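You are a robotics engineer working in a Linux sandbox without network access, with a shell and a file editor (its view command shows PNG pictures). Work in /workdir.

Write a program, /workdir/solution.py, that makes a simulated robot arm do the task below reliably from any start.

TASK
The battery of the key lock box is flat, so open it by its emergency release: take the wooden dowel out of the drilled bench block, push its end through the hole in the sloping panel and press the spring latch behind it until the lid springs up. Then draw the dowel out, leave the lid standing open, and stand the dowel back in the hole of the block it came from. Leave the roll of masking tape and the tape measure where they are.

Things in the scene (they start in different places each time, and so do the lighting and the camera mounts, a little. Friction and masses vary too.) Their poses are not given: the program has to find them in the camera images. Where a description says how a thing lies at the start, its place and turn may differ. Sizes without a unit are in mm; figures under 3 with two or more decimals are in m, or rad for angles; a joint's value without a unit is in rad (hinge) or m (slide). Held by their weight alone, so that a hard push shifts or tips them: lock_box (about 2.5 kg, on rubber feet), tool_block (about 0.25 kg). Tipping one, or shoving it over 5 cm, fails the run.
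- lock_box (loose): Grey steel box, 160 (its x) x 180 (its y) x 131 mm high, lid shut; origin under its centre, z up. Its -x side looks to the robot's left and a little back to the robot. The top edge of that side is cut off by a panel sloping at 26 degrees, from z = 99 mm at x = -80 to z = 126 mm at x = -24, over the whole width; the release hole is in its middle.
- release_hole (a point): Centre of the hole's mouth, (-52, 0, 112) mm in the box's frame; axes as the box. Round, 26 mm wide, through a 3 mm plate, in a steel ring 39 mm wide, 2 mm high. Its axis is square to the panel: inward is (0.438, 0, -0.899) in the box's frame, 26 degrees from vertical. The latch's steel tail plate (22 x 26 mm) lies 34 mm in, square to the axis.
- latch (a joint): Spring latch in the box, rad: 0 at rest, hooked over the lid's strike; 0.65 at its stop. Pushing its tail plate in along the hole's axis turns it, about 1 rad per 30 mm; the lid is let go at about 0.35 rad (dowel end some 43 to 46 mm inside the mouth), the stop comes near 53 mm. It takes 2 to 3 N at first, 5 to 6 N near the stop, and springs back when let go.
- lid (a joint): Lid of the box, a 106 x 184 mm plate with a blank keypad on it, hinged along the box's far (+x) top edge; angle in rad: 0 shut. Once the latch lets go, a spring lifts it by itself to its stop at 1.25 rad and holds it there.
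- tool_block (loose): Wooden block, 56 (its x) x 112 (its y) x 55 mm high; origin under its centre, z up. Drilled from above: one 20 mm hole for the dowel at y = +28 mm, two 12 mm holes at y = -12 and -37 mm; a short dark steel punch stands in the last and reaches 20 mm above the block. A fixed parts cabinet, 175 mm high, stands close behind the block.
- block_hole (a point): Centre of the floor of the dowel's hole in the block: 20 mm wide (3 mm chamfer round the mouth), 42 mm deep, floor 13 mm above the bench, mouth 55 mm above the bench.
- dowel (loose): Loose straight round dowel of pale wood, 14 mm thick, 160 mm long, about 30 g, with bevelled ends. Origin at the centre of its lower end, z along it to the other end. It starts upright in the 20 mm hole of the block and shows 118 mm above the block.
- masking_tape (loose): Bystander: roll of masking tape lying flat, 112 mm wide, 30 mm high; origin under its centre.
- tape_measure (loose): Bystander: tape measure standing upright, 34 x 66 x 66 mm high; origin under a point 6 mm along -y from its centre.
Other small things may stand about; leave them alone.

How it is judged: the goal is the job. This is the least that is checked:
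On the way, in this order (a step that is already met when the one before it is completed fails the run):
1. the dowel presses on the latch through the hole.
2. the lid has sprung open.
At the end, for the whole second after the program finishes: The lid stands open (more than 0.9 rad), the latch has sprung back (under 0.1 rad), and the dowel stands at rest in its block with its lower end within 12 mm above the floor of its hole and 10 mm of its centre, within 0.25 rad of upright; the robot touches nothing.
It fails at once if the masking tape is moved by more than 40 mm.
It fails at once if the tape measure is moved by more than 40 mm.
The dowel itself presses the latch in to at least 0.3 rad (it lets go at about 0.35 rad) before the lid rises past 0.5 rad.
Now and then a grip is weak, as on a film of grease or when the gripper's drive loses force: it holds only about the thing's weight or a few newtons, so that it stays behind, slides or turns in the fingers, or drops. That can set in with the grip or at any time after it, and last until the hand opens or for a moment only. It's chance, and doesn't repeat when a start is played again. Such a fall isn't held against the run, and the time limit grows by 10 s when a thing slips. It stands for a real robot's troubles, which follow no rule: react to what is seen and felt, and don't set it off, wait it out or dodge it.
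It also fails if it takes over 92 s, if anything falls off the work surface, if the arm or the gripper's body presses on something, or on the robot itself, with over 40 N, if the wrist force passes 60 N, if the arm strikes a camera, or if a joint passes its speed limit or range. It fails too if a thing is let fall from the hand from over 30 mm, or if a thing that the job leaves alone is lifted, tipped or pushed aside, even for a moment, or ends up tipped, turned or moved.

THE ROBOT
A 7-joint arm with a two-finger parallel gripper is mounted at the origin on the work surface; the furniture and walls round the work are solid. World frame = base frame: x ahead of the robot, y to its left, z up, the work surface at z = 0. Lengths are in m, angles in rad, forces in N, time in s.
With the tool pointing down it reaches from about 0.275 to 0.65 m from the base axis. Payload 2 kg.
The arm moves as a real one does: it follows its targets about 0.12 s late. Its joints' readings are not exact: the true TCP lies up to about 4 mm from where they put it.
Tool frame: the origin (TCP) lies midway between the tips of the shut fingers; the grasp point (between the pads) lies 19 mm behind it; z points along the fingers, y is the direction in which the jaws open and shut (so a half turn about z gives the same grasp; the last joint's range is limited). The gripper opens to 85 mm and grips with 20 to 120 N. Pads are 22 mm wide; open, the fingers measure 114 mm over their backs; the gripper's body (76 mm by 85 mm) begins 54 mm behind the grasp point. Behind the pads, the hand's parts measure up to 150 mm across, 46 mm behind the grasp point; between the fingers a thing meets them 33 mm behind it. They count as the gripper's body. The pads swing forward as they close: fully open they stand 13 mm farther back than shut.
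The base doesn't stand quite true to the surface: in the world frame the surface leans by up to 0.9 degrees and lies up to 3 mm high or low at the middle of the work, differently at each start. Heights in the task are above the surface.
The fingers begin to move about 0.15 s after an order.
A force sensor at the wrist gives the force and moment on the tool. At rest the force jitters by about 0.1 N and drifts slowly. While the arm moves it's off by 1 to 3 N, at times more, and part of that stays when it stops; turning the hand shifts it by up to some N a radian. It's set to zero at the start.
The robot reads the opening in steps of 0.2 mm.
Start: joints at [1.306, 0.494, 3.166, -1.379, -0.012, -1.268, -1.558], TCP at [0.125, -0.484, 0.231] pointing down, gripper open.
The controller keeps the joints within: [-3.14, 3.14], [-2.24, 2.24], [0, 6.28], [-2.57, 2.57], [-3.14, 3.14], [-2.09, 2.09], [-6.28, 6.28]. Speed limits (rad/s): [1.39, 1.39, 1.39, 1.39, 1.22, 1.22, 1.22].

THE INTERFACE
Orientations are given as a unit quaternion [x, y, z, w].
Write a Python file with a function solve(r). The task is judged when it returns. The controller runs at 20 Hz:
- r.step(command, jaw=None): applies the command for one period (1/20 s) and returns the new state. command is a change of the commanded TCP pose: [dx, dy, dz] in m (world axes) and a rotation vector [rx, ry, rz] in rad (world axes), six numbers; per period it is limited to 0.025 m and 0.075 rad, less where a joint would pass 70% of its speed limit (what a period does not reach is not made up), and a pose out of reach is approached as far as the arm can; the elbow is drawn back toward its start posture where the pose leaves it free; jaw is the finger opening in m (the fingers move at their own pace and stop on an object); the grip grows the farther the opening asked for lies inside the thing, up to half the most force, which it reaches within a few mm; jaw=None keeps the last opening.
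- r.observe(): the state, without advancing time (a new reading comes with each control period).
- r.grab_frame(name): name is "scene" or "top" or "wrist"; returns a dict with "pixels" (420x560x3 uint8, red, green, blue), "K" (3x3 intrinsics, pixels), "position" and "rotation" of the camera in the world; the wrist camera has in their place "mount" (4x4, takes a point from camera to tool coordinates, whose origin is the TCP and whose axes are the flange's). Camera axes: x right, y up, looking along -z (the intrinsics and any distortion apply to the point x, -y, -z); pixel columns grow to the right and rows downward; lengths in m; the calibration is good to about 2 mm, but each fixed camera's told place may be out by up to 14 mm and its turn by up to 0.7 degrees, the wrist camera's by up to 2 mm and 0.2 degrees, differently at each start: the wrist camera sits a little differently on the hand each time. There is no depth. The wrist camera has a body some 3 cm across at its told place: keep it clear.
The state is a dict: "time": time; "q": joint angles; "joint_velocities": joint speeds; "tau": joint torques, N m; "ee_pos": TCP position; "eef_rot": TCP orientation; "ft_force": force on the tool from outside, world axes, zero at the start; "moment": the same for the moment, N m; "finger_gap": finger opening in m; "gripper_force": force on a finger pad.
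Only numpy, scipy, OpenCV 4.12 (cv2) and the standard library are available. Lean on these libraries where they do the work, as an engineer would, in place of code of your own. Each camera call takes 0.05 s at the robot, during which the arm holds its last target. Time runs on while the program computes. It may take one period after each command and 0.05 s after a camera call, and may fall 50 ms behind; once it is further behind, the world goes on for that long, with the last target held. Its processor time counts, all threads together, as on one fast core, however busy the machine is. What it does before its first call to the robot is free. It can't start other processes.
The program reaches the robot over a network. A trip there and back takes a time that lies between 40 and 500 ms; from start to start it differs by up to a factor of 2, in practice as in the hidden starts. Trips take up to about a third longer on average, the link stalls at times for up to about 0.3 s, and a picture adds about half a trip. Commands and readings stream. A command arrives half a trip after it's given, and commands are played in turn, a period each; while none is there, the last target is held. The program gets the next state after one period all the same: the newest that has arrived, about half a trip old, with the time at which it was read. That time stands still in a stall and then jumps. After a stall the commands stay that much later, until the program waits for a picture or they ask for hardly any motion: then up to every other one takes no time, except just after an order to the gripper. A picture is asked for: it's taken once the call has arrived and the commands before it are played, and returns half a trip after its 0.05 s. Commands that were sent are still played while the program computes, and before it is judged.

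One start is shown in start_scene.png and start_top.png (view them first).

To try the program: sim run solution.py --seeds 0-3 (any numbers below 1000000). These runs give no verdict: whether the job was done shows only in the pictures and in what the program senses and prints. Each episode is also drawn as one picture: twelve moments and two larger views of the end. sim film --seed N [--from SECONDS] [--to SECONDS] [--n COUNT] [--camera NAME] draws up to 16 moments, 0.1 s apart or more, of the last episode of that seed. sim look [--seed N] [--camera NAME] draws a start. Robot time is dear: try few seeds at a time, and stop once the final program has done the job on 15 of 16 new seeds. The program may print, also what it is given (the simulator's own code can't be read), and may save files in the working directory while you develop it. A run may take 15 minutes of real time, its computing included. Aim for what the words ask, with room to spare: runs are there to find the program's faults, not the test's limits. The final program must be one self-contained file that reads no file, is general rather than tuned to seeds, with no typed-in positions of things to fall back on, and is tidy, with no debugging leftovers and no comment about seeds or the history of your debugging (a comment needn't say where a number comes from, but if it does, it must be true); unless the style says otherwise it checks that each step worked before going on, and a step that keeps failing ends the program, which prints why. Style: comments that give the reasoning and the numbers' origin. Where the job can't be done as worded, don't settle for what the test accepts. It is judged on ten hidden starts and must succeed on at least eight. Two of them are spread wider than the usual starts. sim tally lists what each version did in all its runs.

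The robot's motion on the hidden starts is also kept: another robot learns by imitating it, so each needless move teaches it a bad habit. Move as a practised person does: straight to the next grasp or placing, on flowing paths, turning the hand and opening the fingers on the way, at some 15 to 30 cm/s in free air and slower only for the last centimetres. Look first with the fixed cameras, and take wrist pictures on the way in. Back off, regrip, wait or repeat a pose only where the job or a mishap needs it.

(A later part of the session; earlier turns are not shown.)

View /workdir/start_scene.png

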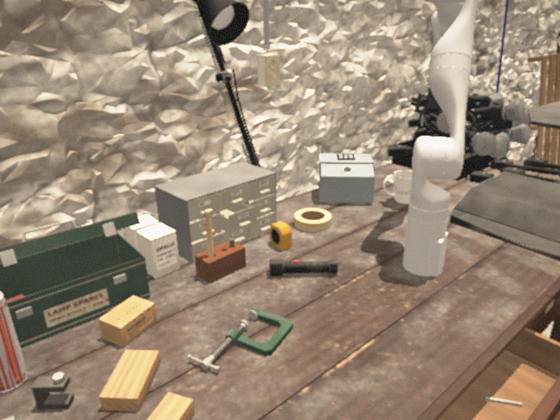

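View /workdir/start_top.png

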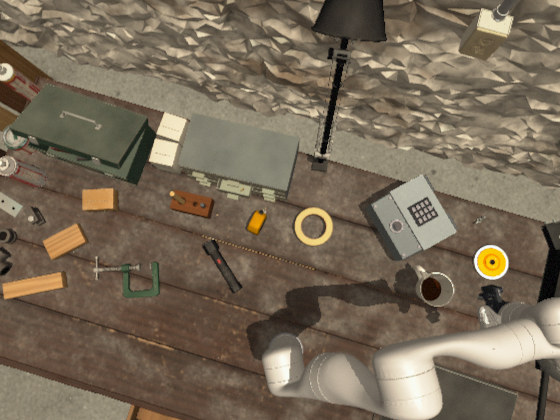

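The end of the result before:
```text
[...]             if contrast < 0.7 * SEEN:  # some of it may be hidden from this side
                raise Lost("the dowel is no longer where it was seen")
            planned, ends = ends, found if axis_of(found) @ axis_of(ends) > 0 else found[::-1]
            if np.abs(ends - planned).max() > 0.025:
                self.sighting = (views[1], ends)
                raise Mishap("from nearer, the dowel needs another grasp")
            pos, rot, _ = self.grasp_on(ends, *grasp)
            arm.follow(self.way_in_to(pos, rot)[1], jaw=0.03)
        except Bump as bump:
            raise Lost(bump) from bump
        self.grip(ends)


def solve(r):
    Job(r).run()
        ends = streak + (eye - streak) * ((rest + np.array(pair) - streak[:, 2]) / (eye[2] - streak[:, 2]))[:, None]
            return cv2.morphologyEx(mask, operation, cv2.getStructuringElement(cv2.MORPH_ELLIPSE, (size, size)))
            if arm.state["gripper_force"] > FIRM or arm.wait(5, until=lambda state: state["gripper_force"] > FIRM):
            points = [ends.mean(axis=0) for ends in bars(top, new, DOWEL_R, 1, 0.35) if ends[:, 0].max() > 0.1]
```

```bash
cd /workdir; python3 - <<'E'
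from ed import *
rep('''            step = view.sample(view.wood, view.project(inner)) - view.sample(view.wood, view.project(outer))
            steps.append(np.where(usable(view, (inner + outer) / 2), step, np.nan))
''','''            step = view.sample(view.wood, view.project(inner)) - view.sample(view.wood, view.project(outer))
            step[~usable(view, (inner + outer) / 2)] = np.nan
            # A dowel has a step on both sides; the edge of a wider piece of wood on only one.
            sides = step[:, :2 * SIDE_POINTS].reshape(-1, 2, SIDE_POINTS)
            sides = np.where(np.isnan(sides), np.nan, np.fmin(sides, sides[:, ::-1]))
            steps += [sides.reshape(len(step), -1), step[:, 2 * SIDE_POINTS:]]
''')
rep('def outline(view','SIDE_POINTS = 14  # along each side of the outline\n\n\ndef outline(view')
rep('np.linspace(0.04, 0.96, 14)','np.linspace(0.04, 0.96, SIDE_POINTS)')
rep('''SEEN = 0.25  # contrast from which an outline counts as the dowel; a clear one has about 0.6

''','''SEEN = 0.3  # contrast from which an outline counts as the dowel; a clear one has 0.6 to 1
''')
rep('''                for share in (0.9, 0.7, 0.5, 0.3, 0.1):
                    self.step(self.pos + share * stride, self.rot)
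                raise Lost("the dowel left the fingers")
            force = np.linalg.norm(self.state["ft_force"])
            fast = np.linalg.norm(stride) > 0.1 * DT  # the sensor errs more at speed
''','''                # Open at once, or the fingertips may come down on a dowel that fell into a hole.
                for share in (0.9, 0.7, 0.5, 0.3, 0.1):
                    self.step(self.pos + share * fast * stride, self.rot, OPEN_JAW)
                raise Lost("the dowel left the fingers")
            force = np.linalg.norm(self.state["ft_force"])  # the sensor errs more at speed
''')
rep('''            stride = pose[:3] - self.pos
''','''            stride = pose[:3] - self.pos
            fast = np.linalg.norm(stride) > 0.1 * DT
''')
between('''        self.state = self.robot.observe()
        # The controller does not''','''            self.adopt_reading()
        return View''','''        self.state = self.robot.observe()
        if camera == "wrist" and not at_rest(self.state):
            self.wait(10, until=at_rest)  # after a stall of the link the reading is too old
        # The controller does not make up for what it cut from a command.
        turn = (Rot.from_quat(self.state["eef_rot"]) * self.rot.inv()).magnitude()
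        if at_rest(self.state) and (np.linalg.norm(self.state["ee_pos"] - self.pos) > 0.004 or turn > 0.02):
''')
rep('''class Arm:''','''def at_rest(state):
    """The elbow creeps back to its posture even while the hand is still, so judge by the TCP."""
    return np.linalg.norm(kinematics(state["q"])[2][:3] @ state["joint_velocities"]) < 0.015


class Arm:''')
rep('''        if panel > 0.6:
            self.lid_open = keypad < 0.4
''','''        if panel > 0.6:
            expected, self.lid_open = self.lid_open, keypad < 0.4
            if expected and not self.lid_open:
                raise Mishap("the top camera shows the lid still shut")
''')
rep('''            if arm.state["gripper_force"] > FIRM or arm.wait(5, until=lambda state: state["gripper_force"] > FIRM):''','''            if is_firm(arm.state) or arm.wait(5, until=is_firm):''')
rep('self.arm.state["gripper_force"] < FIRM:','not is_firm(self.arm.state):')
rep('FIRM = 15.0  # a pad force under half of that is a weak grip\n','')
rep('''def is_straight(held):''','''def is_firm(state):
    """Less than about half of the pad force asked for is a weak grip."""
    return state["gripper_force"] > 15


def is_straight(held):''')
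rep('''        ends = streak + (eye - streak) * ((rest + np.array(pair) - streak[:, 2]) / (eye[2] - streak[:, 2]))[:, None]
''','''        ends = views[0].on_level(views[0].project(streak), rest + np.array(pair))
''')
rep('rest, eye = bench + DOWEL_R, views[0].eye','rest = bench + DOWEL_R')
rep('''            return cv2.morphologyEx(mask, operation, cv2.getStructuringElement(cv2.MORPH_ELLIPSE, (size, size)))''','''            disc = cv2.getStructuringElement(cv2.MORPH_ELLIPSE, (size, size))
            return cv2.morphologyEx(mask, operation, disc)''')
rep('''            points = [ends.mean(axis=0) for ends in bars(top, new, DOWEL_R, 1, 0.35) if ends[:, 0].max() > 0.1]
''','''            streaks = bars(top, new, DOWEL_R, 1, 0.35)
            points = [ends.mean(axis=0) for ends in streaks if ends[:, 0].max() > 0.1]  # before the base
''')
save()
E
cat > t11.py <<'E'
from solution import *
import pickle
np.set_printoptions(precision=0,suppress=True)
for run,ks in ((11,(1,2,4,5,7)),(15,(2,4,5)),(6,(2,)),(7,(2,4)),(8,(2,)),(10,(8,)),(12,(4,)),(14,(4,)),(16,(4,9))):
    F=pickle.load(open('d/run%d.pkl'%run,'rb'))['frames'];V=[View(f['f'],f['after']) for f in F]
    class R:
        def observe(s): return F[0]['after']
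    J=Job(R());J.box,J.block=survey(V[0])
    try: J.block=refine(V[1],'',BLOCK_EDGES,J.block)
    except Mishap: pass
    if run in(10,14): J.box=refine(V[2],'',BOX_EDGES,J.box)
    for k in ks:
        if not V[k].hand: continue
        J.seat=None;J.spot_dowel(V[k]);print(run,k,J.seat,J.seat and J.sighting[1].ravel()*1e3)
sp=[np.linalg.norm(kinematics(f['after']['q'])[2][:3]@f['after']['joint_velocities']) for r in range(2,20) for f in pickle.load(open('d/run%d.pkl'%r,'rb'))['frames'] if f['name']=='wrist']
print(np.percentile(sp,[50,90,99,100])*1e3)
E
python3 t11.py; python3 t6.py 2 12 15 17 19;python3 t9.py | grep -v 0.006
```

```text
11 1 None None
11 2 bench [392. 278.  57. 514. 187.   7.]
11 4 None None
11 5 bench [387. 283.  68. 500. 188.   7.]
11 7 None None
15 2 None None
15 4 None None
15 5 block [396. 273. 174. 399. 272.  14.]
6 2 bench [ 511. -194.    8.  533.  -36.    8.]
7 2 None None
7 4 bench [454. 124.   6. 423. -33.   6.]
8 2 bench [366. -27.  30. 376. 131.   6.]
10 8 box [ 319. -149.  156.  370. -288.   98.]
12 4 bench [351.  -2.  86. 423. 117.   6.]
14 4 box [ 311. -143.  124.  374. -289.  106.]
16 4 bench [354.  -1.   8. 430. 140.   9.]
16 9 bench [436. 388.  33. 477. 235.   9.]
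[1. 2. 3. 3.]
run 2 0.93 [ -0.7  -0.  160.    0.   -0.1  -0. ] [-0. -0.  0.]
  0.92 [  0.1  -1.3 -38.   -0.1  -0.7 122. ]
  0.86 [  0.2  -1.3 -38.    0.8  -1.1 122. ]
  0.94 [  0.1  -1.2 -38.   -0.6  -0.8 122. ]
run 12 0.79 [ -1.6   0.1 160.    0.1  -0.2  -0. ] [-0.1  0.   0. ]
  0.92 [ -0.3  -1.7 -32.   -0.5  -1.1 128. ]
  0.83 [ -0.6  -1.8 -31.9   0.   -1.7 128.1]
run 15 0.79 [ -3.    0.5 159.9  -0.2  -0.1  -0. ] [-0.1  0.   0. ]
run 17 0.86 [ -1.   -0.1 160.   -0.1  -0.   -0. ] [-0.2 -0.   0. ]
  0.95 [ -0.1  -1.5 -25.4   0.8  -2.1 134.6]
  0.96 [ -0.1  -1.6 -25.4   0.5  -2.7 134.6]
run 19 0.87 [ -2.2  -1.4 159.9  -0.1   0.1  -0. ] [-0.1 -0.1  0. ]
  0.49 [ -0.3   0.7 -32.    0.2   0.5 128. ]
  0.46 [ -0.2   0.9 -32.    1.7  -1.1 128. ]
  0.79 [ -0.3   0.9 -32.   -0.8   1.1 128. ]
8 bench [364.8 -18.2  39.8 376.7 137.7   5.9] expected [ 37.6   0.1 -58.9 -75.    0.1  54.8]
    0.007 0.59 [ 37.5  -0.6 -59.  -74.4  -0.3  55.3] lateral -0.7281522846360715
12 bench [366.  -29.9   6.4 425.2 118.8   6.6] expected [ 46.4  -0.2 -29.1 -84.7  -0.1  62.7]
    0.007 0.82 [ 49.4  -1.  -32.  -80.5  -2.4  61.5] lateral -1.509981162136789
13 bench [352.3  -2.1   6.7 424.7 140.6   6.8] expected [ 42.9   3.4 -27.9 -88.5   3.4  63.4]
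    0.007 0.98 [ 44.7  -1.5 -29.6 -85.8  -3.7  62.9] lateral -1.1213189174735665
16 bench [355.6  -5.9   6.9 432.3 134.5   6.2] expected [ 46.9  -3.  -31.1 -83.7  -3.3  61.3]
    0.007 0.98 [ 47.2  -1.9 -31.3 -83.3  -2.5  61.3] lateral -0.20322597757316874
```

```bash
cd /workdir; python3 - <<'E'
from ed import *
rep('def find_dowel(views, guesses, prior, usable=View.sees):','def find_dowel(views, guesses, prior, usable=View.sees, stray=False):')
rep('''in standard deviations.
''','''in standard deviations. A `stray` dowel
    may lie beside other wood, and any part of it may be out of sight.
''')
between('            # A dowel has a step on both','        return np.concatenate(steps','''            if stray:  # a dowel has a step on both sides, the edge of an offcut on only one
                left, right = step[:, :SIDE_POINTS], step[:, SIDE_POINTS:2 * SIDE_POINTS]
                left[:] = right[:] = np.fmin(left, right)
            steps.append(step)
''')
rep('nan=0.15)','nan=0.45 if stray else 0.15)')
rep('np.concatenate(guesses), prior)\n','np.concatenate(guesses), prior, stray=True)\n')
rep('''            found["bench"] = (0.8 * contrast, ends)
''','''            found["bench"] = (0.9 * contrast, ends)
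''')
save()
E
python3 t11.py; python3 t6.py 19; sim run solution.py --seeds 100-105
```

```text
11 1 None None
11 2 bench [394. 276.  53. 517. 184.   7.]
11 4 None None
11 5 bench [379. 289.  82. 489. 198.  10.]
11 7 None None
15 2 None None
15 4 None None
15 5 block [395. 273. 174. 399. 272.  14.]
6 2 bench [ 512. -192.    8.  494.  -45.   69.]
7 2 bench [440.  81.   6. 477. 237.   6.]
7 4 bench [454. 124.   6. 423. -33.   6.]
8 2 bench [368. -27.  12. 376. 133.   7.]
10 8 box [ 318. -151.  164.  370. -287.   97.]
12 4 bench [351.  -2.  86. 423. 117.   6.]
14 4 box [ 311. -143.  124.  374. -289.  106.]
16 4 bench [354.  -1.   8. 430. 140.   9.]
16 9 bench [427. 392.  61. 473. 248.   9.]
[1. 2. 3. 3.]
run 19 0.91 [ -2.2  -1.4 159.9  -0.1   0.1  -0. ] [-0.1 -0.   0. ]
  0.68 [ -0.3   0.7 -32.    0.2   0.5 128. ]
  0.64 [ -0.3   0.9 -32.    1.7  -1.1 128. ]
  0.88 [ -0.3   0.9 -32.   -0.8   1.  128. ]
seed 100: ran (22.77 s, 0.51 s of it while the program computed)
  peaks (forces smoothed over 0.04 s; joint_speed as a share of its limit): {'wrist_N': 4.76, 'joint_speed': 0.53}
  printed:
    Done: the lid stands open and the dowel is back in its block.
seed 101: ran (22.42 s, 0.42 s of it while the program computed)
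  peaks (forces smoothed over 0.04 s; joint_speed as a share of its limit): {'wrist_N': 4.48, 'joint_speed': 0.56}
  printed:
    Done: the lid stands open and the dowel is back in its block.
seed 102: ran (22.93 s, 0.5 s of it while the program computed)
  peaks (forces smoothed over 0.04 s; joint_speed as a share of its limit): {'wrist_N': 4.94, 'joint_speed': 0.57}
  printed:
    Done: the lid stands open and the dowel is back in its block.
seed 103: ran (22.49 s, 0.45 s of it while the program computed)
  peaks (forces smoothed over 0.04 s; joint_speed as a share of its limit): {'wrist_N': 4.56, 'joint_speed': 0.63}
  printed:
    Done: the lid stands open and the dowel is back in its block.
seed 104: ran (23.62 s, 0.36 s of it while the program computed)
  peaks (forces smoothed over 0.04 s; joint_speed as a share of its limit): {'wrist_N': 5.06, 'joint_speed': 0.54}
  printed:
    Done: the lid stands open and the dowel is back in its block.
seed 105: ran (23.05 s, 0.42 s of it while the program computed)
  peaks (forces smoothed over 0.04 s; joint_speed as a share of its limit): {'wrist_N': 4.73, 'joint_speed': 0.55}
  printed:
    Done: the lid stands open and the dowel is back in its block.
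seed 100 drawn, picture: /workdir/pics/film_28_100.png
seed 101 drawn, picture: /workdir/pics/film_28_101.png
seed 102 drawn, picture: /workdir/pics/film_28_102.png
seed 103 drawn, picture: /workdir/pics/film_28_103.png
seed 104 drawn, picture: /workdir/pics/film_28_104.png
seed 105 drawn, picture: /workdir/pics/film_28_105.png
6 run
```

```bash
cd /workdir; python3 - <<'E'
from ed import *
between('    def prior(ends):  # each end is most','    return find_dowel(views, np.concatenate(guesses), prior, stray','''    # Each end is most likely on the bench, and never under it. One picture tells heights
    # so poorly that it needs strong evidence for anything else.
    trust = 2.0 if len(views) > 1 else 4.0

    def prior(ends):
        height = ends[..., 2] - rest
        return np.concatenate([trust * np.arctan(height / 0.004) + height / 0.06,
                               np.minimum(height, 0) / 0.001], axis=-1)

''')
save()
E
python3 t11.py;python3 t9.py | grep bench; cat > ends.py <<'E'
import cv2,sys,glob,numpy as np
ims=[cv2.resize(cv2.imread(sorted(glob.glob('pics/film_*_%s.png'%s),key=lambda f:int(f.split('_')[1]))[-1])[675:],None,fx=.8,fy=.8,interpolation=cv2.INTER_AREA) for s in sys.argv[1:]]
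for i,s in zip(ims,sys.argv[1:]): cv2.putText(i,s,(10,50),0,1,(0,255,0),2)
cv2.imwrite('d/a.png',np.vstack([np.hstack(ims[i:i+2]) for i in range(0,len(ims),2)]))
E
python3 ends.py 100 101 102 103 104 105
```

View /workdir/d/a.png

```text
11 1 None None
11 2 None None
11 4 None None
11 5 bench [419. 256.   7. 542. 153.   7.]
11 7 None None
15 2 None None
15 4 None None
15 5 block [395. 273. 174. 399. 272.  14.]
6 2 bench [ 511. -194.    8.  533.  -36.    8.]
7 2 bench [440.  81.   6. 476. 237.   6.]
7 4 bench [461. 159.   6. 430.   2.   6.]
8 2 bench [370. -18.   7. 377. 142.   7.]
10 8 box [ 318. -151.  164.  370. -287.   97.]
12 4 bench [365. -29.   6. 424. 119.   6.]
14 4 box [ 311. -143.  124.  374. -289.  106.]
16 4 bench [354.  -1.   9. 430. 140.   9.]
16 9 bench [445. 386.   9. 477. 229.   9.]
[1. 2. 3. 3.]
8 bench [364.9 -19.   37.2 376.7 137.5   6. ] expected [ 39.6  -0.1 -57.1 -74.8   0.   54.7]
12 bench [366.  -29.9   6.4 425.2 118.8   6.6] expected [ 46.4  -0.2 -29.1 -84.7  -0.1  62.7]
13 bench [352.3  -2.    6.7 424.7 140.6   6.8] expected [ 42.9   3.5 -27.9 -88.5   3.4  63.4]
16 bench [354.3  -2.    6.7 430.4 138.7   6.8] expected [ 44.8   0.  -29.3 -86.4   0.3  62.4]
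```

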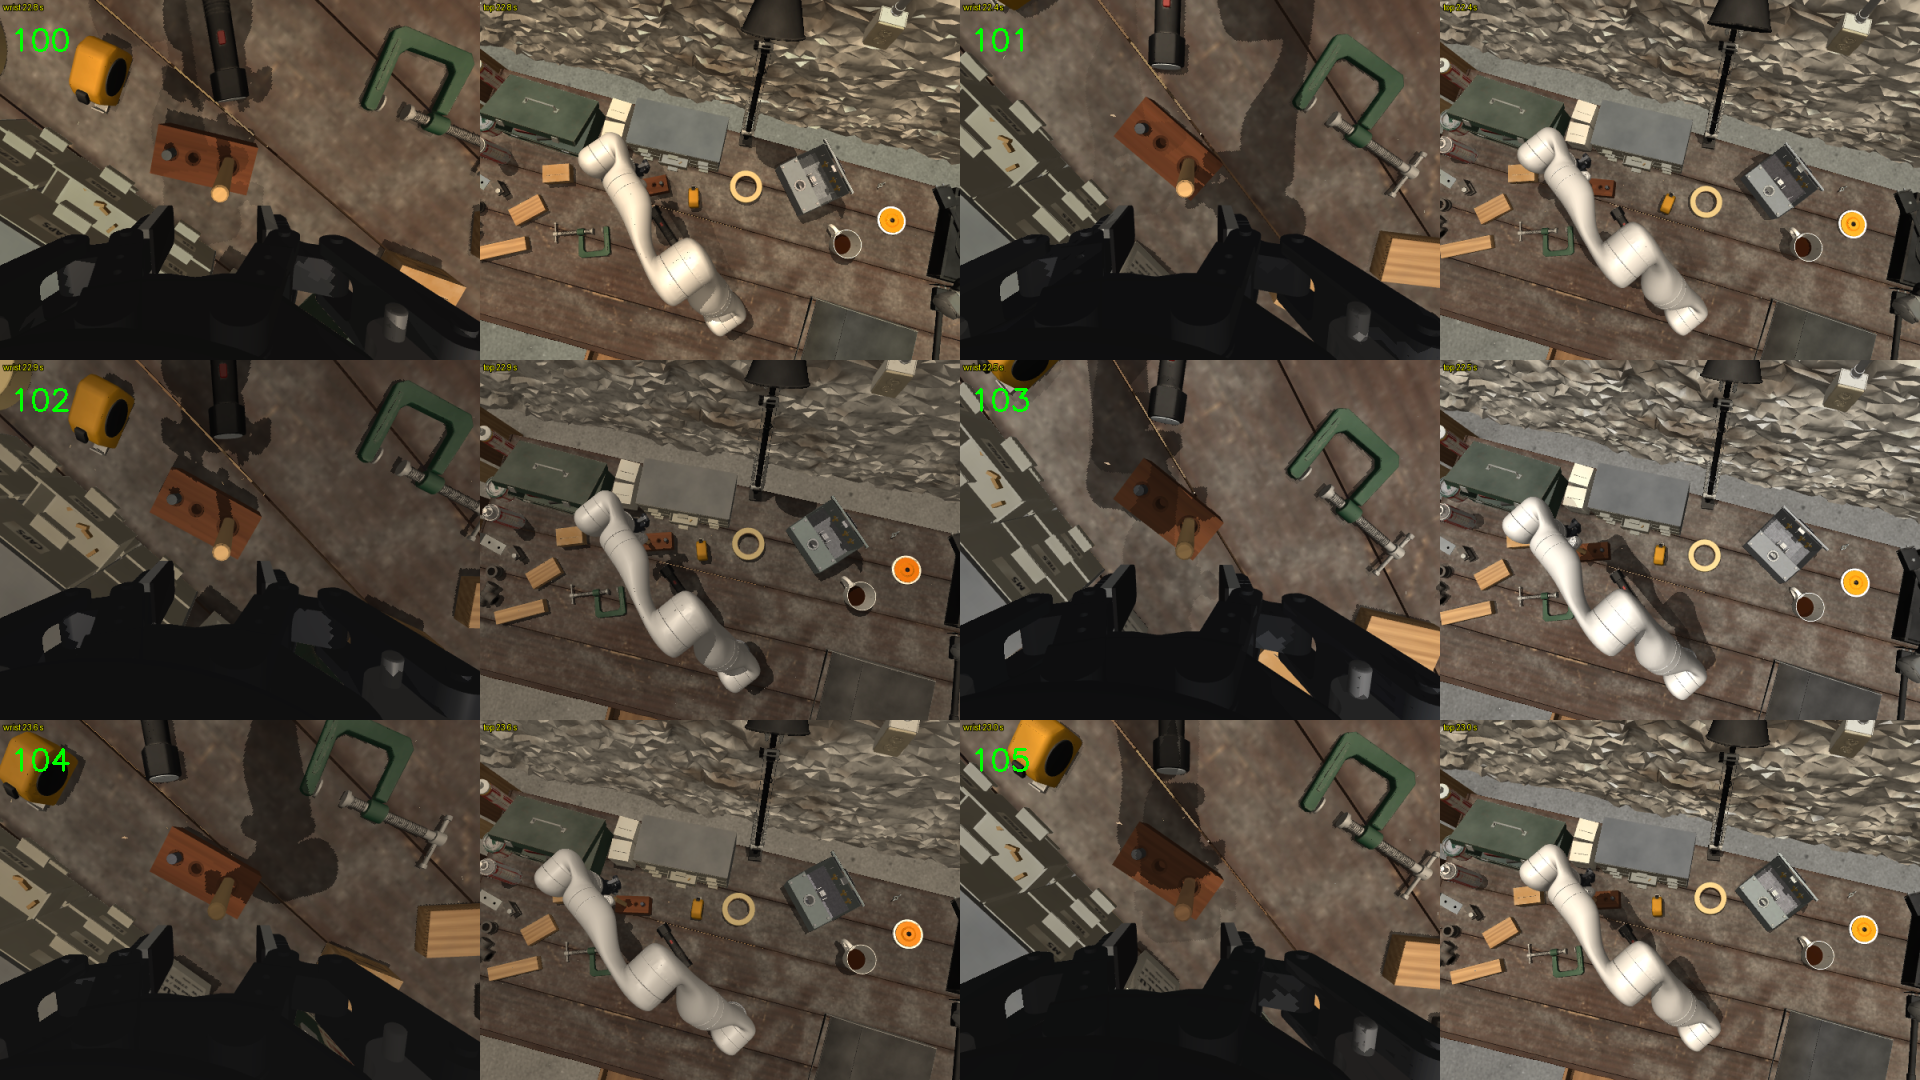

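```bash
cd /workdir; for s in $(seq 20 39); do sim look --seed $s --camera top; done | awk '{print $2}' > d/looks.txt; cat > t12.py <<'E'
from solution import *
from draw import *
import pickle
c=pickle.load(open('d/cap0.pkl','rb'));ims=[]
for p in open('d/looks.txt').read().split():
    f=dict(c['top']);f['pixels']=cv2.imread(p)[...,::-1];v=View(f,None);box,block=survey(v)
    print(box.round(2),block.round(2),'%.2f %.2f'%(edge_score(v,BOX_EDGES,box),edge_score(v,BLOCK_EDGES,block)))
    ims.append(draw(v,np.concatenate([placed(box,BOX_EDGES),placed(block,BLOCK_EDGES)])[::3],1)[150:290,100:500])
cv2.imwrite('d/a.png',np.vstack([np.hstack(ims[i:i+4]) for i in range(0,20,4)]))
E
python3 t12.py; python3 inj.py "p[1]<0.15" 5; sim run dev.py --seeds 16;  python3 inj.py "J.lid_open and p[1]>0.2 and p[2]<0.207" 3; sim run dev.py --seeds 17; sed -n '1,/^# ==== Edge models/p;/^# ==== The dowel in/,/^# ==== The job/p' solution.py
```

View /workdir/d/a.png

```text
[ 0.41 -0.28 -0.   -0.92] [0.38 0.27 0.   0.26] 0.54 0.28
[ 0.39 -0.27 -0.   -1.14] [ 0.42  0.3  -0.   -0.23] 0.56 0.38
[ 0.38 -0.32 -0.   -0.91] [ 0.41  0.33 -0.    0.15] 0.57 0.45
[ 0.41 -0.26 -0.   -1.14] [ 0.46  0.4   0.   -0.16] 0.46 0.34
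[ 0.41 -0.32  0.   -0.96] [ 0.41  0.36 -0.   -0.22] 0.64 0.43
[ 0.4  -0.31 -0.   -1.03] [0.44 0.32 0.   0.12] 0.56 0.37
[ 0.4  -0.31 -0.   -0.86] [ 0.41  0.36  0.   -0.15] 0.57 0.43
[ 0.41 -0.29 -0.   -1.05] [ 0.39  0.38 -0.   -0.17] 0.55 0.44
[ 0.42 -0.25 -0.   -1.12] [0.34 0.39 0.   0.24] 0.64 0.43
[ 0.38 -0.3  -0.   -1.05] [ 0.4   0.25  0.   -0.01] 0.57 0.41
[ 0.41 -0.3  -0.   -0.93] [ 0.42  0.24 -0.   -0.22] 0.60 0.38
[ 0.42 -0.31 -0.   -0.97] [ 0.41  0.22 -0.   -0.17] 0.58 0.47
[ 0.39 -0.28 -0.   -1.02] [0.41 0.44 0.   0.09] 0.59 0.45
[ 0.38 -0.3  -0.   -1.04] [ 0.39  0.27 -0.    0.02] 0.62 0.44
[ 0.42 -0.27 -0.   -0.87] [0.38 0.31 0.   0.23] 0.63 0.41
[ 0.4  -0.29 -0.   -0.78] [0.4  0.31 0.   0.2 ] 0.55 0.40
[ 0.39 -0.32 -0.   -0.98] [ 0.37  0.24 -0.    0.19] 0.59 0.45
[ 0.39 -0.29 -0.   -0.89] [ 0.37  0.32 -0.   -0.24] 0.56 0.42
[ 0.39 -0.32  0.   -0.9 ] [ 0.41  0.27  0.   -0.  ] 0.58 0.41
[ 0.42 -0.3  -0.   -1.02] [ 0.39  0.31 -0.   -0.12] 0.60 0.42
seed 16: ran (59.48 s, 1.79 s of it while the program computed)
  peaks (forces smoothed over 0.04 s; joint_speed as a share of its limit): {'wrist_N': 9.43, 'joint_speed': 0.7}
  printed:
       fd 4.8 s 1 False 0.92 [340. 358. 175. 341. 359.  15.]
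       INJECT 8.0417 [0.35013424 0.14522292 0.27806419]
    9.0 s, open lid: the dowel left the fingers
       fd 10.8 s 1 False 0.43 [425. -86.   9. 432.  73.   9.]
       plan bench (45, 0.055)
       fd 15.2 s 2 False 0.48 [425. -87.  10. 432.  73.   9.]
       fd 23.2 s 1 True 0.97 [ 13.  -1. -47.   7.  -0. 113.]
    The grip is weak: the dowel's tip has moved by 88 mm in the hand.
    23.3 s, stand in block: the dowel has turned in the hand
       fd 28.7 s 1 True 0.84 [ 13.  -2. -48.   7.  -0. 112.]
       fd 31.5 s 1 True 0.76 [ 14.  -2. -66.   7.  -1.  94.]
    The grip is weak: the dowel's tip has moved by 18 mm in the hand.
    34.7 s, open lid: the fingers got no firm grip
       fd 37.0 s 1 False 0.97 [ 279. -172.  140.  381. -292.  113.]
       plan box (70, 0.08)
       fd 40.7 s 2 False 0.95 [ 280. -174.  150.  380. -293.  111.]
       fd 47.3 s 1 True 0.70 [ 76.  -1. -47. -74.  -1.   8.]
       fd 53.0 s 1 False 0.20 [338. 357. 173. 338. 356.  13.]
    53.0 s, stand in block: the dowel does not stand in the block
       fd 57.8 s 1 False 0.87 [341. 355. 173. 339. 356.  13.]
    Done: the lid stands open and the dowel is back in its block.
    saved run 20
seed 16 drawn, picture: /workdir/pics/film_29_16.png
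1 run
seed 17: ran (21.24 s, 0.57 s of it while the program computed)
  peaks (forces smoothed over 0.04 s; joint_speed as a share of its limit): {'wrist_N': 6.94, 'joint_speed': 0.56}
  printed:
       fd 4.6 s 1 False 0.91 [393. 281. 177. 394. 283.  17.]
       fd 9.9 s 1 True 0.96 [ -0.  -1. -27.   4.  -1. 133.]
       fd 12.8 s 1 True 0.98 [ -0.  -1. -27.   5.  -2. 133.]
       fd 16.6 s 1 True 0.93 [ -0.  -1. -26.   4.  -1. 134.]
       INJECT 17.0917 [0.39419179 0.28216806 0.20557304]
    17.9 s, stand in block: the dowel left the fingers
       fd 19.6 s 1 False 0.90 [393. 279. 177. 394. 283.  18.]
    Done: the lid stands open and the dowel is back in its block.
    saved run 21
seed 17 drawn, picture: /workdir/pics/film_30_17.png
1 run
"""Open the key lock box with the dowel, then stand the dowel back in its block.

The top camera finds block and box roughly. A wrist picture before each approach fits their
edges and the dowel's outline, so dowel and hole are measured by the same camera and its
mounting error cancels. A dowel that slips is measured again; one that is lost is looked
for, picked up and stood in the block, from where the job goes on.

Units are m, rad, N and s. A "pose" of block or box is (x, y, z, yaw). The dowel is given by
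its "ends": a 2 x 3 array of the end in or for the hand (top) and the working end (tip).
"""
from collections import Counter
from itertools import product

import cv2
import numpy as np
from scipy.optimize import least_squares
from scipy.spatial.transform import Rotation as Rot

cv2.setNumThreads(1)  # processor time of all threads counts as robot time

# ---- Sizes from the task description ----------------------------------------------------
UP = np.array([0.0, 0.0, 1.0])
DOWEL_LEN, DOWEL_R = 0.160, 0.007
BLOCK_TOP = 0.055
BLOCK_FLOOR = np.array([0.0, 0.028, 0.013])
BLOCK_MOUTH = np.array([0.0, 0.028, BLOCK_TOP])
BLOCK_DEPTH = 0.042
BOX_MOUTH = np.array([-0.052, 0.0, 0.1125])  # halfway up the panel, 99 to 126 mm
BOX_INWARD = np.array([0.438, 0.0, -0.899])
LATCH_DEPTH = 0.034
PAD_HALF_WIDTH = 0.011
GRASP_POINT = 0.019  # behind the TCP
DT = 0.05

# ---- Choices ----------------------------------------------------------------------------
PRESS_DEPTH = 0.049  # the lid is let go by 46 mm and the latch's stop comes near 53 mm
GRIP_LENGTH = 0.032  # of dowel in the fingers: most of the pads, with its top still in view
GRIP_JAW = 0.0122  # about 35 N (measured: 18 N when 13 mm is asked for, 41 N at 12 mm)
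TIGHT_JAW = 0.010  # the full 60 N, used once the dowel has slipped
OPEN_JAW = 0.045  # room round the dowel, with the fingers' backs still clear of the cabinet
LOOK_BACK = 0.085  # the hand looks from this far behind a grasp: 53 mm above the dowel's top
HOVER = 0.028  # the tip waits this far outside a hole while both are measured
FREE_SPEED, NEAR_SPEED, HOLE_SPEED, TOUCH_SPEED = 0.27, 0.15, 0.06, 0.022
TURN_SPEED = 0.8
BUMP_FORCE = 10.0  # above the latch's 6 N plus the sensor's 3 N error in motion
TRIES = 5


class Mishap(Exception):
    """A step did not work; the job goes on from the state that it left."""


class Bump(Mishap):
    """The wrist felt more force than the move should need."""


class Lost(Mishap):
    """The dowel is not in the hand, nor where it was thought to be."""


def unit(v):
    return v / np.linalg.norm(v, axis=-1, keepdims=True)


def axis_of(ends):
    return unit(ends[..., 1, :] - ends[..., 0, :])


def place(pose, points):
    """World coordinates of points given in the frame of a thing."""
    return Rot.from_rotvec(pose[3] * UP).apply(points) + pose[:3]


def swing(a, b):
    """The shortest turn that takes direction a to direction b."""
    return Rot.align_vectors([b], [a])[0]


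def upright(heading):
    """The tool pointing down, with its x axis at the given heading."""
    return Rot.from_euler("xz", [np.pi, heading])


def lean_and_heading(rot):
    """Split a tool orientation into upright(heading) and a lean, as a rotation vector."""
    lean = swing(-UP, rot.apply(UP))
    x = (lean.inv() * rot).apply([1.0, 0.0, 0.0])
    return np.r_[lean.as_rotvec(), np.arctan2(x[1], x[0])]


# ==== Pictures ===========================================================================

def chroma(image):
    """Log red/green and log green/blue, which shade and shadow hardly change."""
    log = np.log(image + 8)
    return log[..., 0] - log[..., 1], log[..., 1] - log[..., 2]


class View:
    """A picture with the place and turn of its camera in the world."""

    def __init__(self, frame, state):
        self.image = frame["pixels"].astype(np.float32)
        self.K = np.asarray(frame["K"])
        self.hand = None
        if "mount" in frame:
            mount = np.asarray(frame["mount"])
            tcp, turn = np.array(state["ee_pos"]), Rot.from_quat(state["eef_rot"]).as_matrix()
            self.hand = (tcp, turn, mount[:3, 3], state["finger_gap"])
            self.eye, axes = tcp + turn @ mount[:3, 3], turn @ mount[:3, :3]
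        else:
            self.eye = np.asarray(frame["position"])
            axes = Rot.from_quat(frame["rotation"]).as_matrix()
        self.axes = axes * [1, -1, -1]
        # Likeness to the dowel's pale wood. In wrist pictures its chroma is about (0.23, 0.2 to
        # 0.45), the bench's (0.13, 0.12) and the block's (0.45, 0.4). Where the dowel is
        # overexposed it fades through yellow to cream.
        red, yellow = chroma(self.image)
        glare = np.clip((self.image[..., 1] - 190) / 55, 0, 1) * (self.image[..., 0] > 238)
        red = (red - np.clip(red, 0.21 * (1 - glare), 0.25)) / 0.08
        yellow = (yellow - np.clip(yellow, 0.29 - 0.12 * glare, 0.47)) / (0.08 - 0.02 * glare)
        self.wood = np.exp(-0.5 * (red ** 2 + yellow ** 2))

    def project(self, points):
        h = (points - self.eye) @ (self.axes @ self.K.T)
        return h[..., :2] / h[..., 2:]

    def on_level(self, pixels, z):
        """Where the lines of sight through the pixels reach the height z."""
        pixels = np.asarray(pixels, float)
        rays = np.insert(pixels, 2, 1.0, axis=-1) @ (self.axes @ np.linalg.inv(self.K)).T
        return self.eye + rays * ((z - self.eye[2]) / rays[..., 2])[..., None]

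    def to_tool(self, points):
        return (points - self.hand[0]) @ self.hand[1]

    def from_tool(self, points):
        return points @ self.hand[1].T + self.hand[0]

    def sees(self, points, held=False):
        """Which points are in the picture and not behind the hand or the dowel in it."""
        uv = self.project(points)
        seen = np.all((uv > 3) & (uv < np.array(self.image.shape[1::-1]) - 4), axis=-1)
        if self.hand is None:
            return seen
        # Where the line of sight crosses the plane of the fingertips. There the pictures
        # show the palm beyond x = 28 mm and the fingers' links beyond x = 0.
        lens, gap = self.hand[2:]
        ray = self.to_tool(points) - lens
        x, y, _ = np.moveaxis(lens - ray * (lens[2] / ray[..., 2:]), -1, 0)
        if held:  # only the pad on the camera's side hides some of the dowel's outline
            return seen & (x < 0.028) & ((x < -PAD_HALF_WIDTH) | (y > -0.006))
        between = (np.abs(y) < gap / 2 - 0.003) & (x < 0.028) & (gap > 0.02)
        beside = (np.abs(y) > gap / 2 + 0.03) & (x < 0.0)
        return seen & ((x < -PAD_HALF_WIDTH - 0.002) | between | beside)

    @staticmethod
    def sample(image, uv):
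        values = cv2.remap(image, uv.astype(np.float32), None, cv2.INTER_LINEAR,
                           borderMode=cv2.BORDER_REPLICATE)
        return values.reshape(uv.shape[:-1] + image.shape[2:])


# ==== Edge models: arrays of (point, tangent) ============================================
# ==== The dowel in pictures ==============================================================

SIDE_POINTS = 14  # along each side of the outline


def outline(view, ends, grow=0.0):
    """Edge model of the outlines of dowels as the camera sees them, widened by `grow`."""
    top, axis = ends[..., :1, :], axis_of(ends)[..., None, :]
    side = unit(np.cross(axis, top - view.eye))
    radius = 0.99 * DOWEL_R + grow  # the pictures show it faceted, so a little thinner
    along = np.linspace(0.04, 0.96, SIDE_POINTS)[:, None] * DOWEL_LEN
    parts = [(top + along * axis + s * radius * side, axis + 0 * along) for s in (-1, 1)]
    t = np.radians(np.linspace(-60, 60, 7))[:, None]
    for end, outward in ((top, -axis), (top + DOWEL_LEN * axis, axis)):
        # Of each end's rim, the half that bulges out of the outline; 1 mm in for the bevel.
        sight = unit(end - view.eye)
        facing = np.sum(outward * sight, axis=-1, keepdims=True)
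        bulge = unit(sight - facing * outward) * np.where(facing > 0, -1, 1)
        centre = end + (grow * np.sqrt(1 - facing ** 2) - 0.001 * np.abs(facing)) * outward
        parts.append((centre + radius * (np.cos(t) * bulge + np.sin(t) * side),
                      np.cos(t) * side - np.sin(t) * bulge))
    return np.concatenate([np.stack(part, axis=-2) for part in parts], axis=-3)


def find_dowel(views, guesses, prior, usable=View.sees, stray=False):
    """The dowel near one of the guesses, as (contrast, ends).

    Contrast is the likeness to wood just inside the outline less that just outside. It is
    climbed by random steps from the best guesses, then the edges are fitted. `prior` gives
    the misfit of ends to where the dowel can be, in standard deviations. A `stray` dowel
    may lie beside other wood, and any part of it may be out of sight.
    """
    def steps_across(ends, band):
        """The step in likeness at each outline point; NaN where it is hidden."""
        steps = []
        for view in views:
            inner, outer = (outline(view, ends, g)[..., 0, :] for g in (-band, band))
            step = view.sample(view.wood, view.project(inner)) - view.sample(view.wood, view.project(outer))
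            step[~usable(view, (inner + outer) / 2)] = np.nan
            if stray:  # a dowel has a step on both sides, the edge of an offcut on only one
                left, right = step[:, :SIDE_POINTS], step[:, SIDE_POINTS:2 * SIDE_POINTS]
                left[:] = right[:] = np.fmin(left, right)
            steps.append(step)
        return np.concatenate(steps, axis=1)

    def true_length(ends):
        return ends.mean(axis=-2, keepdims=True) + axis_of(ends)[..., None, :] * [[-0.08], [0.08]]

    rng = np.random.default_rng(0)
    for band, spread in ((0.003, 0.004), (0.002, 0.002), (0.0015, 0.001), (0.001, 0)):
        # A hidden point counts for less than a clear step, and for more than a missing one.
        merit = np.nan_to_num(steps_across(guesses, band), nan=0.45 if stray else 0.15).mean(axis=1)
        merit -= 0.004 * np.sum(prior(guesses) ** 2, axis=-1)
        guesses = guesses[np.argsort(-merit)[:8]]
        moves = rng.normal(0, spread, (20, *guesses.shape))
        guesses = np.concatenate([guesses, true_length(guesses + moves).reshape(-1, 2, 3)])

    def misfit(p):
        return np.r_[prior(p.reshape(2, 3)), (np.linalg.norm(p[:3] - p[3:]) - DOWEL_LEN) / 1e-4]

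    ends = fit_edges(views, lambda view, p: outline(view, p.reshape(2, 3)), guesses[0].ravel(),
                     misfit, (4, 3, 2), usable)[0].reshape(2, 3)
    steps = steps_across(ends[None], 0.0015)
    return float(np.nansum(steps) / max(np.isfinite(steps).sum(), 0.5 * steps.size)), ends


def through(point, axes, inside):
    """Ends of dowels along the axes whose tips are `inside` beyond the point."""
    tips = point + axes * np.reshape(inside, (-1, 1))
    return np.stack([tips - DOWEL_LEN * axes, tips], axis=1)


def cone(axis, angle, n):
    """About n x n / 1.3 directions within the angle of an axis that is not far from downward."""
    grid = np.array(list(product(*[np.linspace(-angle, angle, n)] * 2, [0])))
    grid = grid[np.linalg.norm(grid, axis=1) <= angle]
    return (swing(-UP, axis) * Rot.from_rotvec(grid)).apply(-UP)


def dowel_in_block(view, block, untouched=False):
    # With 6 mm of play over 39 mm of hole the dowel leans by 0.16 rad at most, and its tip
    # then lies on the other side: it passes the hole's axis halfway up. It starts upright,
    # but for the bench's own lean.
    middle = place(block, (BLOCK_FLOOR + BLOCK_MOUTH) / 2)
< truncated lines 310-356 >
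...      _, strength, _, pixel = cv2.minMaxLoc(score)
        cv2.circle(score, pixel, 12, 0, -1)
        angle = best_angle[pixel[::-1]]
        pixels = (np.add(pixel, 0.5) + np.outer([-17, 17], [np.cos(angle), np.sin(angle)])) / scale - 0.5
        if strength > 50 * least:  # a whole dowel in good light gives about 50
            found.append(view.on_level(pixels, z))
    return found


def dowel_on_bench(views, streaks, bench):
    """A dowel near one of the streaks: flat on the bench, or lying against or on something."""
    rest = bench + DOWEL_R
    heights = [(0, 0), (0.03, 0.03), (0.06, 0.06), (0.13, 0.13)]
    heights += [pair for h in (0.02, 0.04, 0.06, 0.09, 0.12) for pair in ((0, h), (h, 0))]
    guesses = []
    for streak, pair in product(streaks, heights):
        ends = views[0].on_level(views[0].project(streak), rest + np.array(pair))
        guesses.append(through(ends.mean(axis=0), axis_of(ends)[None], np.linspace(0.04, 0.12, 11)))

    # Each end is most likely on the bench, and never under it. One picture tells heights
    # so poorly that it needs strong evidence for anything else.
    trust = 2.0 if len(views) > 1 else 4.0

    def prior(ends):
        height = ends[..., 2] - rest
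        return np.concatenate([trust * np.arctan(height / 0.004) + height / 0.06,
                               np.minimum(height, 0) / 0.001], axis=-1)

    return find_dowel(views, np.concatenate(guesses), prior, stray=True)


def dowel_in_hand(view, expected):
    """(contrast, ends in the tool frame), whether the dowel is as expected or has slipped."""
    axis = axis_of(expected)
    # The pads fix its y; it can slide along itself and turn about y where they touch it.
    reach = np.clip((np.array([0, 0, -GRASP_POINT]) - expected[0]) @ axis, 0, DOWEL_LEN)
    pinch = expected[0] + reach * axis

    def grip_of(ends):
        """How far the ends lie off the pinch and have slid out from it."""
        to_pinch, along = pinch - ends[..., 0, :], axis_of(ends)
        return np.cross(to_pinch, along)[..., 1], reach - np.sum(to_pinch * along, axis=-1)

    def prior(ends):
        ends = view.to_tool(ends)
        off, slid = grip_of(ends)
        return np.stack([(ends[..., 0, 1] - expected[0, 1]) / 0.002, axis_of(ends)[..., 1] / 0.01,
                         3 * np.arctan(off / 0.002), 1.5 * np.arctan(slid / 0.006),
                         np.arctan(np.cross(axis, axis_of(ends))[..., 1] / 0.02)], axis=-1)

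    def among(axes, step):
        guesses = [through(pinch, axes, DOWEL_LEN - reach + slid) for slid in np.arange(-0.022, 0.032, step)]
        return find_dowel([view], view.from_tool(np.concatenate(guesses)), prior,
                          lambda view, points: view.sees(points, held=True))

    contrast, ends = among(axis[None], 0.002)
    if contrast < 0.5:
        angles = np.radians(np.arange(-90, 91, 1.5))
        turned = among(np.c_[np.sin(angles), 0 * angles, np.cos(angles)], 0.004)
        contrast, ends = max((contrast, ends), turned, key=lambda found: found[0])
    ends = view.to_tool(ends)
    # The camera looks nearly along a dowel that is held straight, and tells its length to
    # some 3 mm. A slide that this may explain is taken back, along the tip's line of sight.
    slid, sight = grip_of(ends)[1], unit(ends[1] - view.hand[2])
    if abs(slid) < 0.0045 and sight @ axis > 0.9:
        ends = ends - slid * sight
    return contrast, ends


# ==== The arm ============================================================================

# Joint offsets and twists of a Kinova Gen3, whose kinematics match this arm's readings.
LINKS = [(np.array(offset), Rot.from_euler("x", twist, degrees=True).as_matrix()) for offset, twist in (
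    ((0, 0, 0.15643), 180), ((0, 0.005375, -0.12838), 90), ((0, -0.21038, -0.006375), -90),
    ((0, 0.006375, -0.21038), 90), ((0, -0.20843, -0.006375), -90), ((0, 0, -0.10593), 90),
    ((0, -0.10593, 0), -90))]
TOOL_LENGTH, TOOL_AXES = 0.2241, np.array([[0.0, 1, 0], [1, 0, 0], [0, 0, -1]])
JOINT_MIDDLE = np.array([0, 0, 3.14, 0, 0, 0, 0])
JOINT_RANGE = np.array([3.14, 2.24, 3.14, 2.57, 3.14, 2.09, 6.28])
JOINT_SPEED = 0.6 * np.array([1.39] * 4 + [1.22] * 3)  # the controller cuts commands at 70%
SMOOTHING = np.hanning(11)[1:-1] / np.hanning(11).sum()  # 0.45 s to speed up, or for a corner


def kinematics(q):
    """TCP position, tool axes and Jacobian."""
    point, axes, origins, hinges = np.zeros(3), np.eye(3), [], []
    for (offset, twist), c, s in zip(LINKS, np.cos(q), np.sin(q)):
        point = point + axes @ offset
        axes = axes @ twist @ np.array([[c, -s, 0], [s, c, 0], [0, 0, 1]])
        origins.append(point)
        hinges.append(axes[:, 2])
    point = point - TOOL_LENGTH * axes[:, 2]
    return point, axes @ TOOL_AXES, np.c_[np.cross(hinges, point - origins), hinges].T


def curve(start, leave, goal, arrive, rot0, rot1):
    """Legs (position, orientation, speed) of a Bezier arc that turns the hand on the way.

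    It sets off along the vector `leave` and comes in from the side `arrive` of the goal.
    """
    t = np.linspace(0, 1, 21)[1:, None]
    points = ((1 - t) ** 3 * start + 3 * (1 - t) ** 2 * t * (start + leave)
              + 3 * (1 - t) * t ** 2 * (goal + arrive) + t ** 3 * goal)
    # A chord that passes near the base is bowed outward, where the joints turn more slowly.
    middle = points[9] * [1, 1, 0]
    shortfall = min(0.36, np.hypot(*start[:2]), np.hypot(*goal[:2])) - np.linalg.norm(middle)
    points += np.sin(np.pi * t) ** 2 * max(shortfall, 0) * unit(middle)
    a, b = lean_and_heading(rot0), lean_and_heading(rot1)
    b[3] = a[3] + (b[3] - a[3] + np.pi) % (2 * np.pi) - np.pi
    turns = a + (b - a) * t ** 2 * (3 - 2 * t)
    return [(point, Rot.from_rotvec(turn[:3]) * upright(turn[3]), FREE_SPEED)
            for point, turn in zip(points, turns)]


def at_rest(state):
    """The elbow creeps back to its posture even while the hand is still, so judge by the TCP."""
    return np.linalg.norm(kinematics(state["q"])[2][:3] @ state["joint_velocities"]) < 0.015


class Arm:
    """Smooth, guarded moves. `pos` and `rot` are the commanded pose."""

    def __init__(self, robot):
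        self.robot, self.state = robot, robot.observe()
        self.posture = np.array(self.state["q"])
        self.gripping = False
        self.adopt_reading()

    def adopt_reading(self):
        self.pos, self.rot = np.array(self.state["ee_pos"]), Rot.from_quat(self.state["eef_rot"])

    def step(self, pos, rot, jaw=None):
        command = np.r_[pos - self.pos, (rot * self.rot.inv()).as_rotvec()]
        self.state = self.robot.step(command, jaw=jaw)
        self.pos, self.rot = pos, rot

    def wait(self, periods, jaw=None, until=lambda state: False):
        for _ in range(periods):
            self.step(self.pos, self.rot, jaw)
            if until(self.state):
                return True
        return False

    def look(self, camera="wrist"):
        if camera == "wrist":
            self.wait(3)  # the arm is 0.12 s behind its target
        frame = self.robot.grab_frame(camera)
        self.state = self.robot.observe()
        if camera == "wrist" and not at_rest(self.state):
            self.wait(10, until=at_rest)  # after a stall of the link the reading is too old
        # The controller does not make up for what it cut from a command.
        turn = (Rot.from_quat(self.state["eef_rot"]) * self.rot.inv()).magnitude()
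        if at_rest(self.state) and (np.linalg.norm(self.state["ee_pos"] - self.pos) > 0.004 or turn > 0.02):
            self.adopt_reading()
        return View(frame, self.state)

    def empty(self):
        """The fingers press on nothing and are closer than the 14 mm dowel would let them."""
        return self.state["gripper_force"] < 0.1 and self.state["finger_gap"] < 0.013

    def joint_path(self, legs, q=None):
        """Joint angles after each leg, with the elbow drawn toward its start posture."""
        q, path = np.array(self.state["q"] if q is None else q), []
        for pos, rot, _ in legs:
            goal = rot.as_matrix()
            for _ in range(4):
                point, axes, jacobian = kinematics(q)
                error = np.r_[pos - point, cv2.Rodrigues(goal @ axes.T)[0].ravel()]
                if np.abs(error).max() < 0.002:
                    break
                inverse = jacobian.T @ np.linalg.inv(jacobian @ jacobian.T + 1e-4 * np.eye(6))
                pull = 0.05 * (self.posture - q)
                q = q + inverse @ (error - jacobian @ pull) + pull
            path.append(q)
        return np.array(path)

    def follow(self, legs, jaw=None, limit=BUMP_FORCE):
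        """Run through legs of (position, orientation, speed) without stopping between them."""
        turned = np.abs(np.diff(self.joint_path([(self.pos, self.rot, 0)] + legs), axis=0))
        if turned.max() > 2:  # no leg needs this much, unless the kinematics have no solution
            raise Mishap("the move is out of the arm's reach")
        times, poses, last = [0.0], [np.r_[self.pos, self.rot.as_quat()]], self.rot
        for (pos, rot, speed), joints in zip(legs, turned):
            times.append(times[-1] + max(np.linalg.norm(pos - poses[-1][:3]) / speed, 1e-3,
                                         (rot * last.inv()).magnitude() / TURN_SPEED,
                                         np.max(joints / JOINT_SPEED)))
            quat, last = rot.as_quat(), rot
            poses.append(np.r_[pos, quat * np.sign(quat @ poses[-1][3:])])
        clock = np.arange(2 - len(SMOOTHING), times[-1] / DT + len(SMOOTHING)) * DT
        track = np.stack([np.convolve(np.interp(clock, times, column), SMOOTHING, "valid")
                          for column in np.transpose(poses)], axis=1)
        for pose in track:
            stride = pose[:3] - self.pos
            fast = np.linalg.norm(stride) > 0.1 * DT
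            self.step(pose[:3], Rot.from_quat(pose[3:]), jaw)
            if self.gripping and self.empty():
                # Open at once, or the fingertips may come down on a dowel that fell into a hole.
                for share in (0.9, 0.7, 0.5, 0.3, 0.1):
                    self.step(self.pos + share * fast * stride, self.rot, OPEN_JAW)
                raise Lost("the dowel left the fingers")
            force = np.linalg.norm(self.state["ft_force"])  # the sensor errs more at speed
            if force > limit * (1 + fast) and stride @ self.state["ft_force"] < 0:
                self.yield_to_force()
                raise Bump(f"the hand met {force:.0f} N")

    def yield_to_force(self):
        """Take back the commands still on their way and give 4 mm more."""
        goal = self.state["ee_pos"] + 0.004 * unit(self.state["ft_force"])
        while np.linalg.norm(goal - self.pos) > 1e-6:
            rest = goal - self.pos
            self.step(self.pos + rest * min(1, 0.008 / np.linalg.norm(rest)), self.rot)


# ==== Room for the hand, when a mishap calls for an unusual grasp ========================

# Spheres (x, y, z, radius) in the tool frame: fingers at 30 mm opening, their links, the
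# gripper's body, the wrist camera and the arm's last link.
WRIST_CAMERA = np.array([-0.056, -0.014, -0.154])
HAND = np.array([(0, y * side, z, radius) for side in (-1, 1) for y, z, radius in (
    (0.018, -0.008, 0.010), (0.022, -0.028, 0.013), (0.038, -0.052, 0.020), (0.048, -0.08, 0.022))]
    + [(0, 0, z, 0.046) for z in (-0.105, -0.16, -0.22, -0.28, -0.33)] + [(*WRIST_CAMERA, 0.025)])


class Clutter:
    """What stands on the bench, from the first top picture."""

    def __init__(self, view, box, block):
        self.view = view
        smooth = cv2.GaussianBlur(view.image, (0, 0), 1)
        colour = np.dstack([*chroma(smooth), np.log(smooth.mean(axis=2) + 8)])
        # Most of what lies between the base, the block and the box is bare bench.
        corners = view.project(np.array([np.zeros(3), box[:3], block[:3]]))
        bare = cv2.fillConvexPoly(np.zeros(colour.shape[:2], np.uint8), corners.astype(np.int32), 1)
        red, yellow, light = np.moveaxis(colour - np.median(colour[bare > 0], axis=0), -1, 0)
        things = ((red > 0.25) | (np.abs(yellow) > 0.17) | (light > 0.5) | (light < -0.35)
                  | ((red < -0.06) & (light > 0.1)) | (red < -0.13)).astype(np.uint8)
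        # Box and block are known better than this, and are tested as solids.
        for pose, half in ((box, (0.095, 0.105, 0.131)), (block, (0.036, 0.064, BLOCK_TOP))):
            solid = place(pose, np.array(list(product((-1, 1), (-1, 1), (0, 1)))) * half)
            cv2.fillConvexPoly(things, cv2.convexHull(view.project(solid).astype(np.int32)), 0)

        def morph(mask, operation, size):
            disc = cv2.getStructuringElement(cv2.MORPH_ELLIPSE, (size, size))
            return cv2.morphologyEx(mask, operation, disc)

        things = morph(morph(things, cv2.MORPH_OPEN, 5), cv2.MORPH_CLOSE, 7)
        # Things over 90 mm (33 px) across are taken to be as high as the cabinet, with 25 mm
        # more round them for its drawers. The deep yellow one is the 66 mm tape measure; the
        # other small things lie flat, like the 30 mm roll of tape.
        large = morph(morph(things, cv2.MORPH_OPEN, 33), cv2.MORPH_DILATE, 19)
        deep_yellow = morph(things & (yellow > 0.8), cv2.MORPH_DILATE, 5)
        self.layers = [(height, cv2.distanceTransform(1 - mask, cv2.DIST_L2, 3)
                        - cv2.distanceTransform(mask, cv2.DIST_L2, 3))
                       for height, mask in ((0.045, things), (0.07, deep_yellow), (0.18, large))]

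    def distance(self, points, box, block, shift):
        """From each point to the nearest thing, negative inside; `shift` is the top camera's error."""
        def from_faces(gaps):
            return np.linalg.norm(np.maximum(gaps, 0), axis=1) + np.minimum(gaps.max(axis=1), 0)

        found = [from_faces(np.c_[np.hypot(*points[:, :2].T) - 0.07, points[:, 2] - 0.4])]  # the base
        for height, outside in self.layers:
            level = np.c_[points[:, :2] - shift[:2], np.minimum(points[:, 2], height)]
            pixels = self.view.sample(outside, self.view.project(level)[None])[0]
            aside = pixels * (self.view.eye[2] - level[:, 2]) / self.view.K[0, 0]
            found.append(from_faces(np.c_[aside, points[:, 2] - height]))
        solids = ((block, (0, 0), (0.028, 0.056, BLOCK_TOP)),
                  (block, (0, -0.037), (0.006, 0.006, 0.075)),  # the punch
                  (box, (0, 0), (0.08, 0.09, 0.11)),
                  (box, (0.025, 0), (0.055, 0.092, 0.135)),
                  (box, (0.07, 0), (0.025, 0.092, 0.235)))  # the open lid
        for pose, middle, half in solids:
            local = Rot.from_rotvec(-pose[3] * UP).apply(points - pose[:3]) - [*middle, 0]
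            found.append(from_faces(np.abs(local) - half))
        return np.min(found, axis=0)


# ==== The job ============================================================================
```

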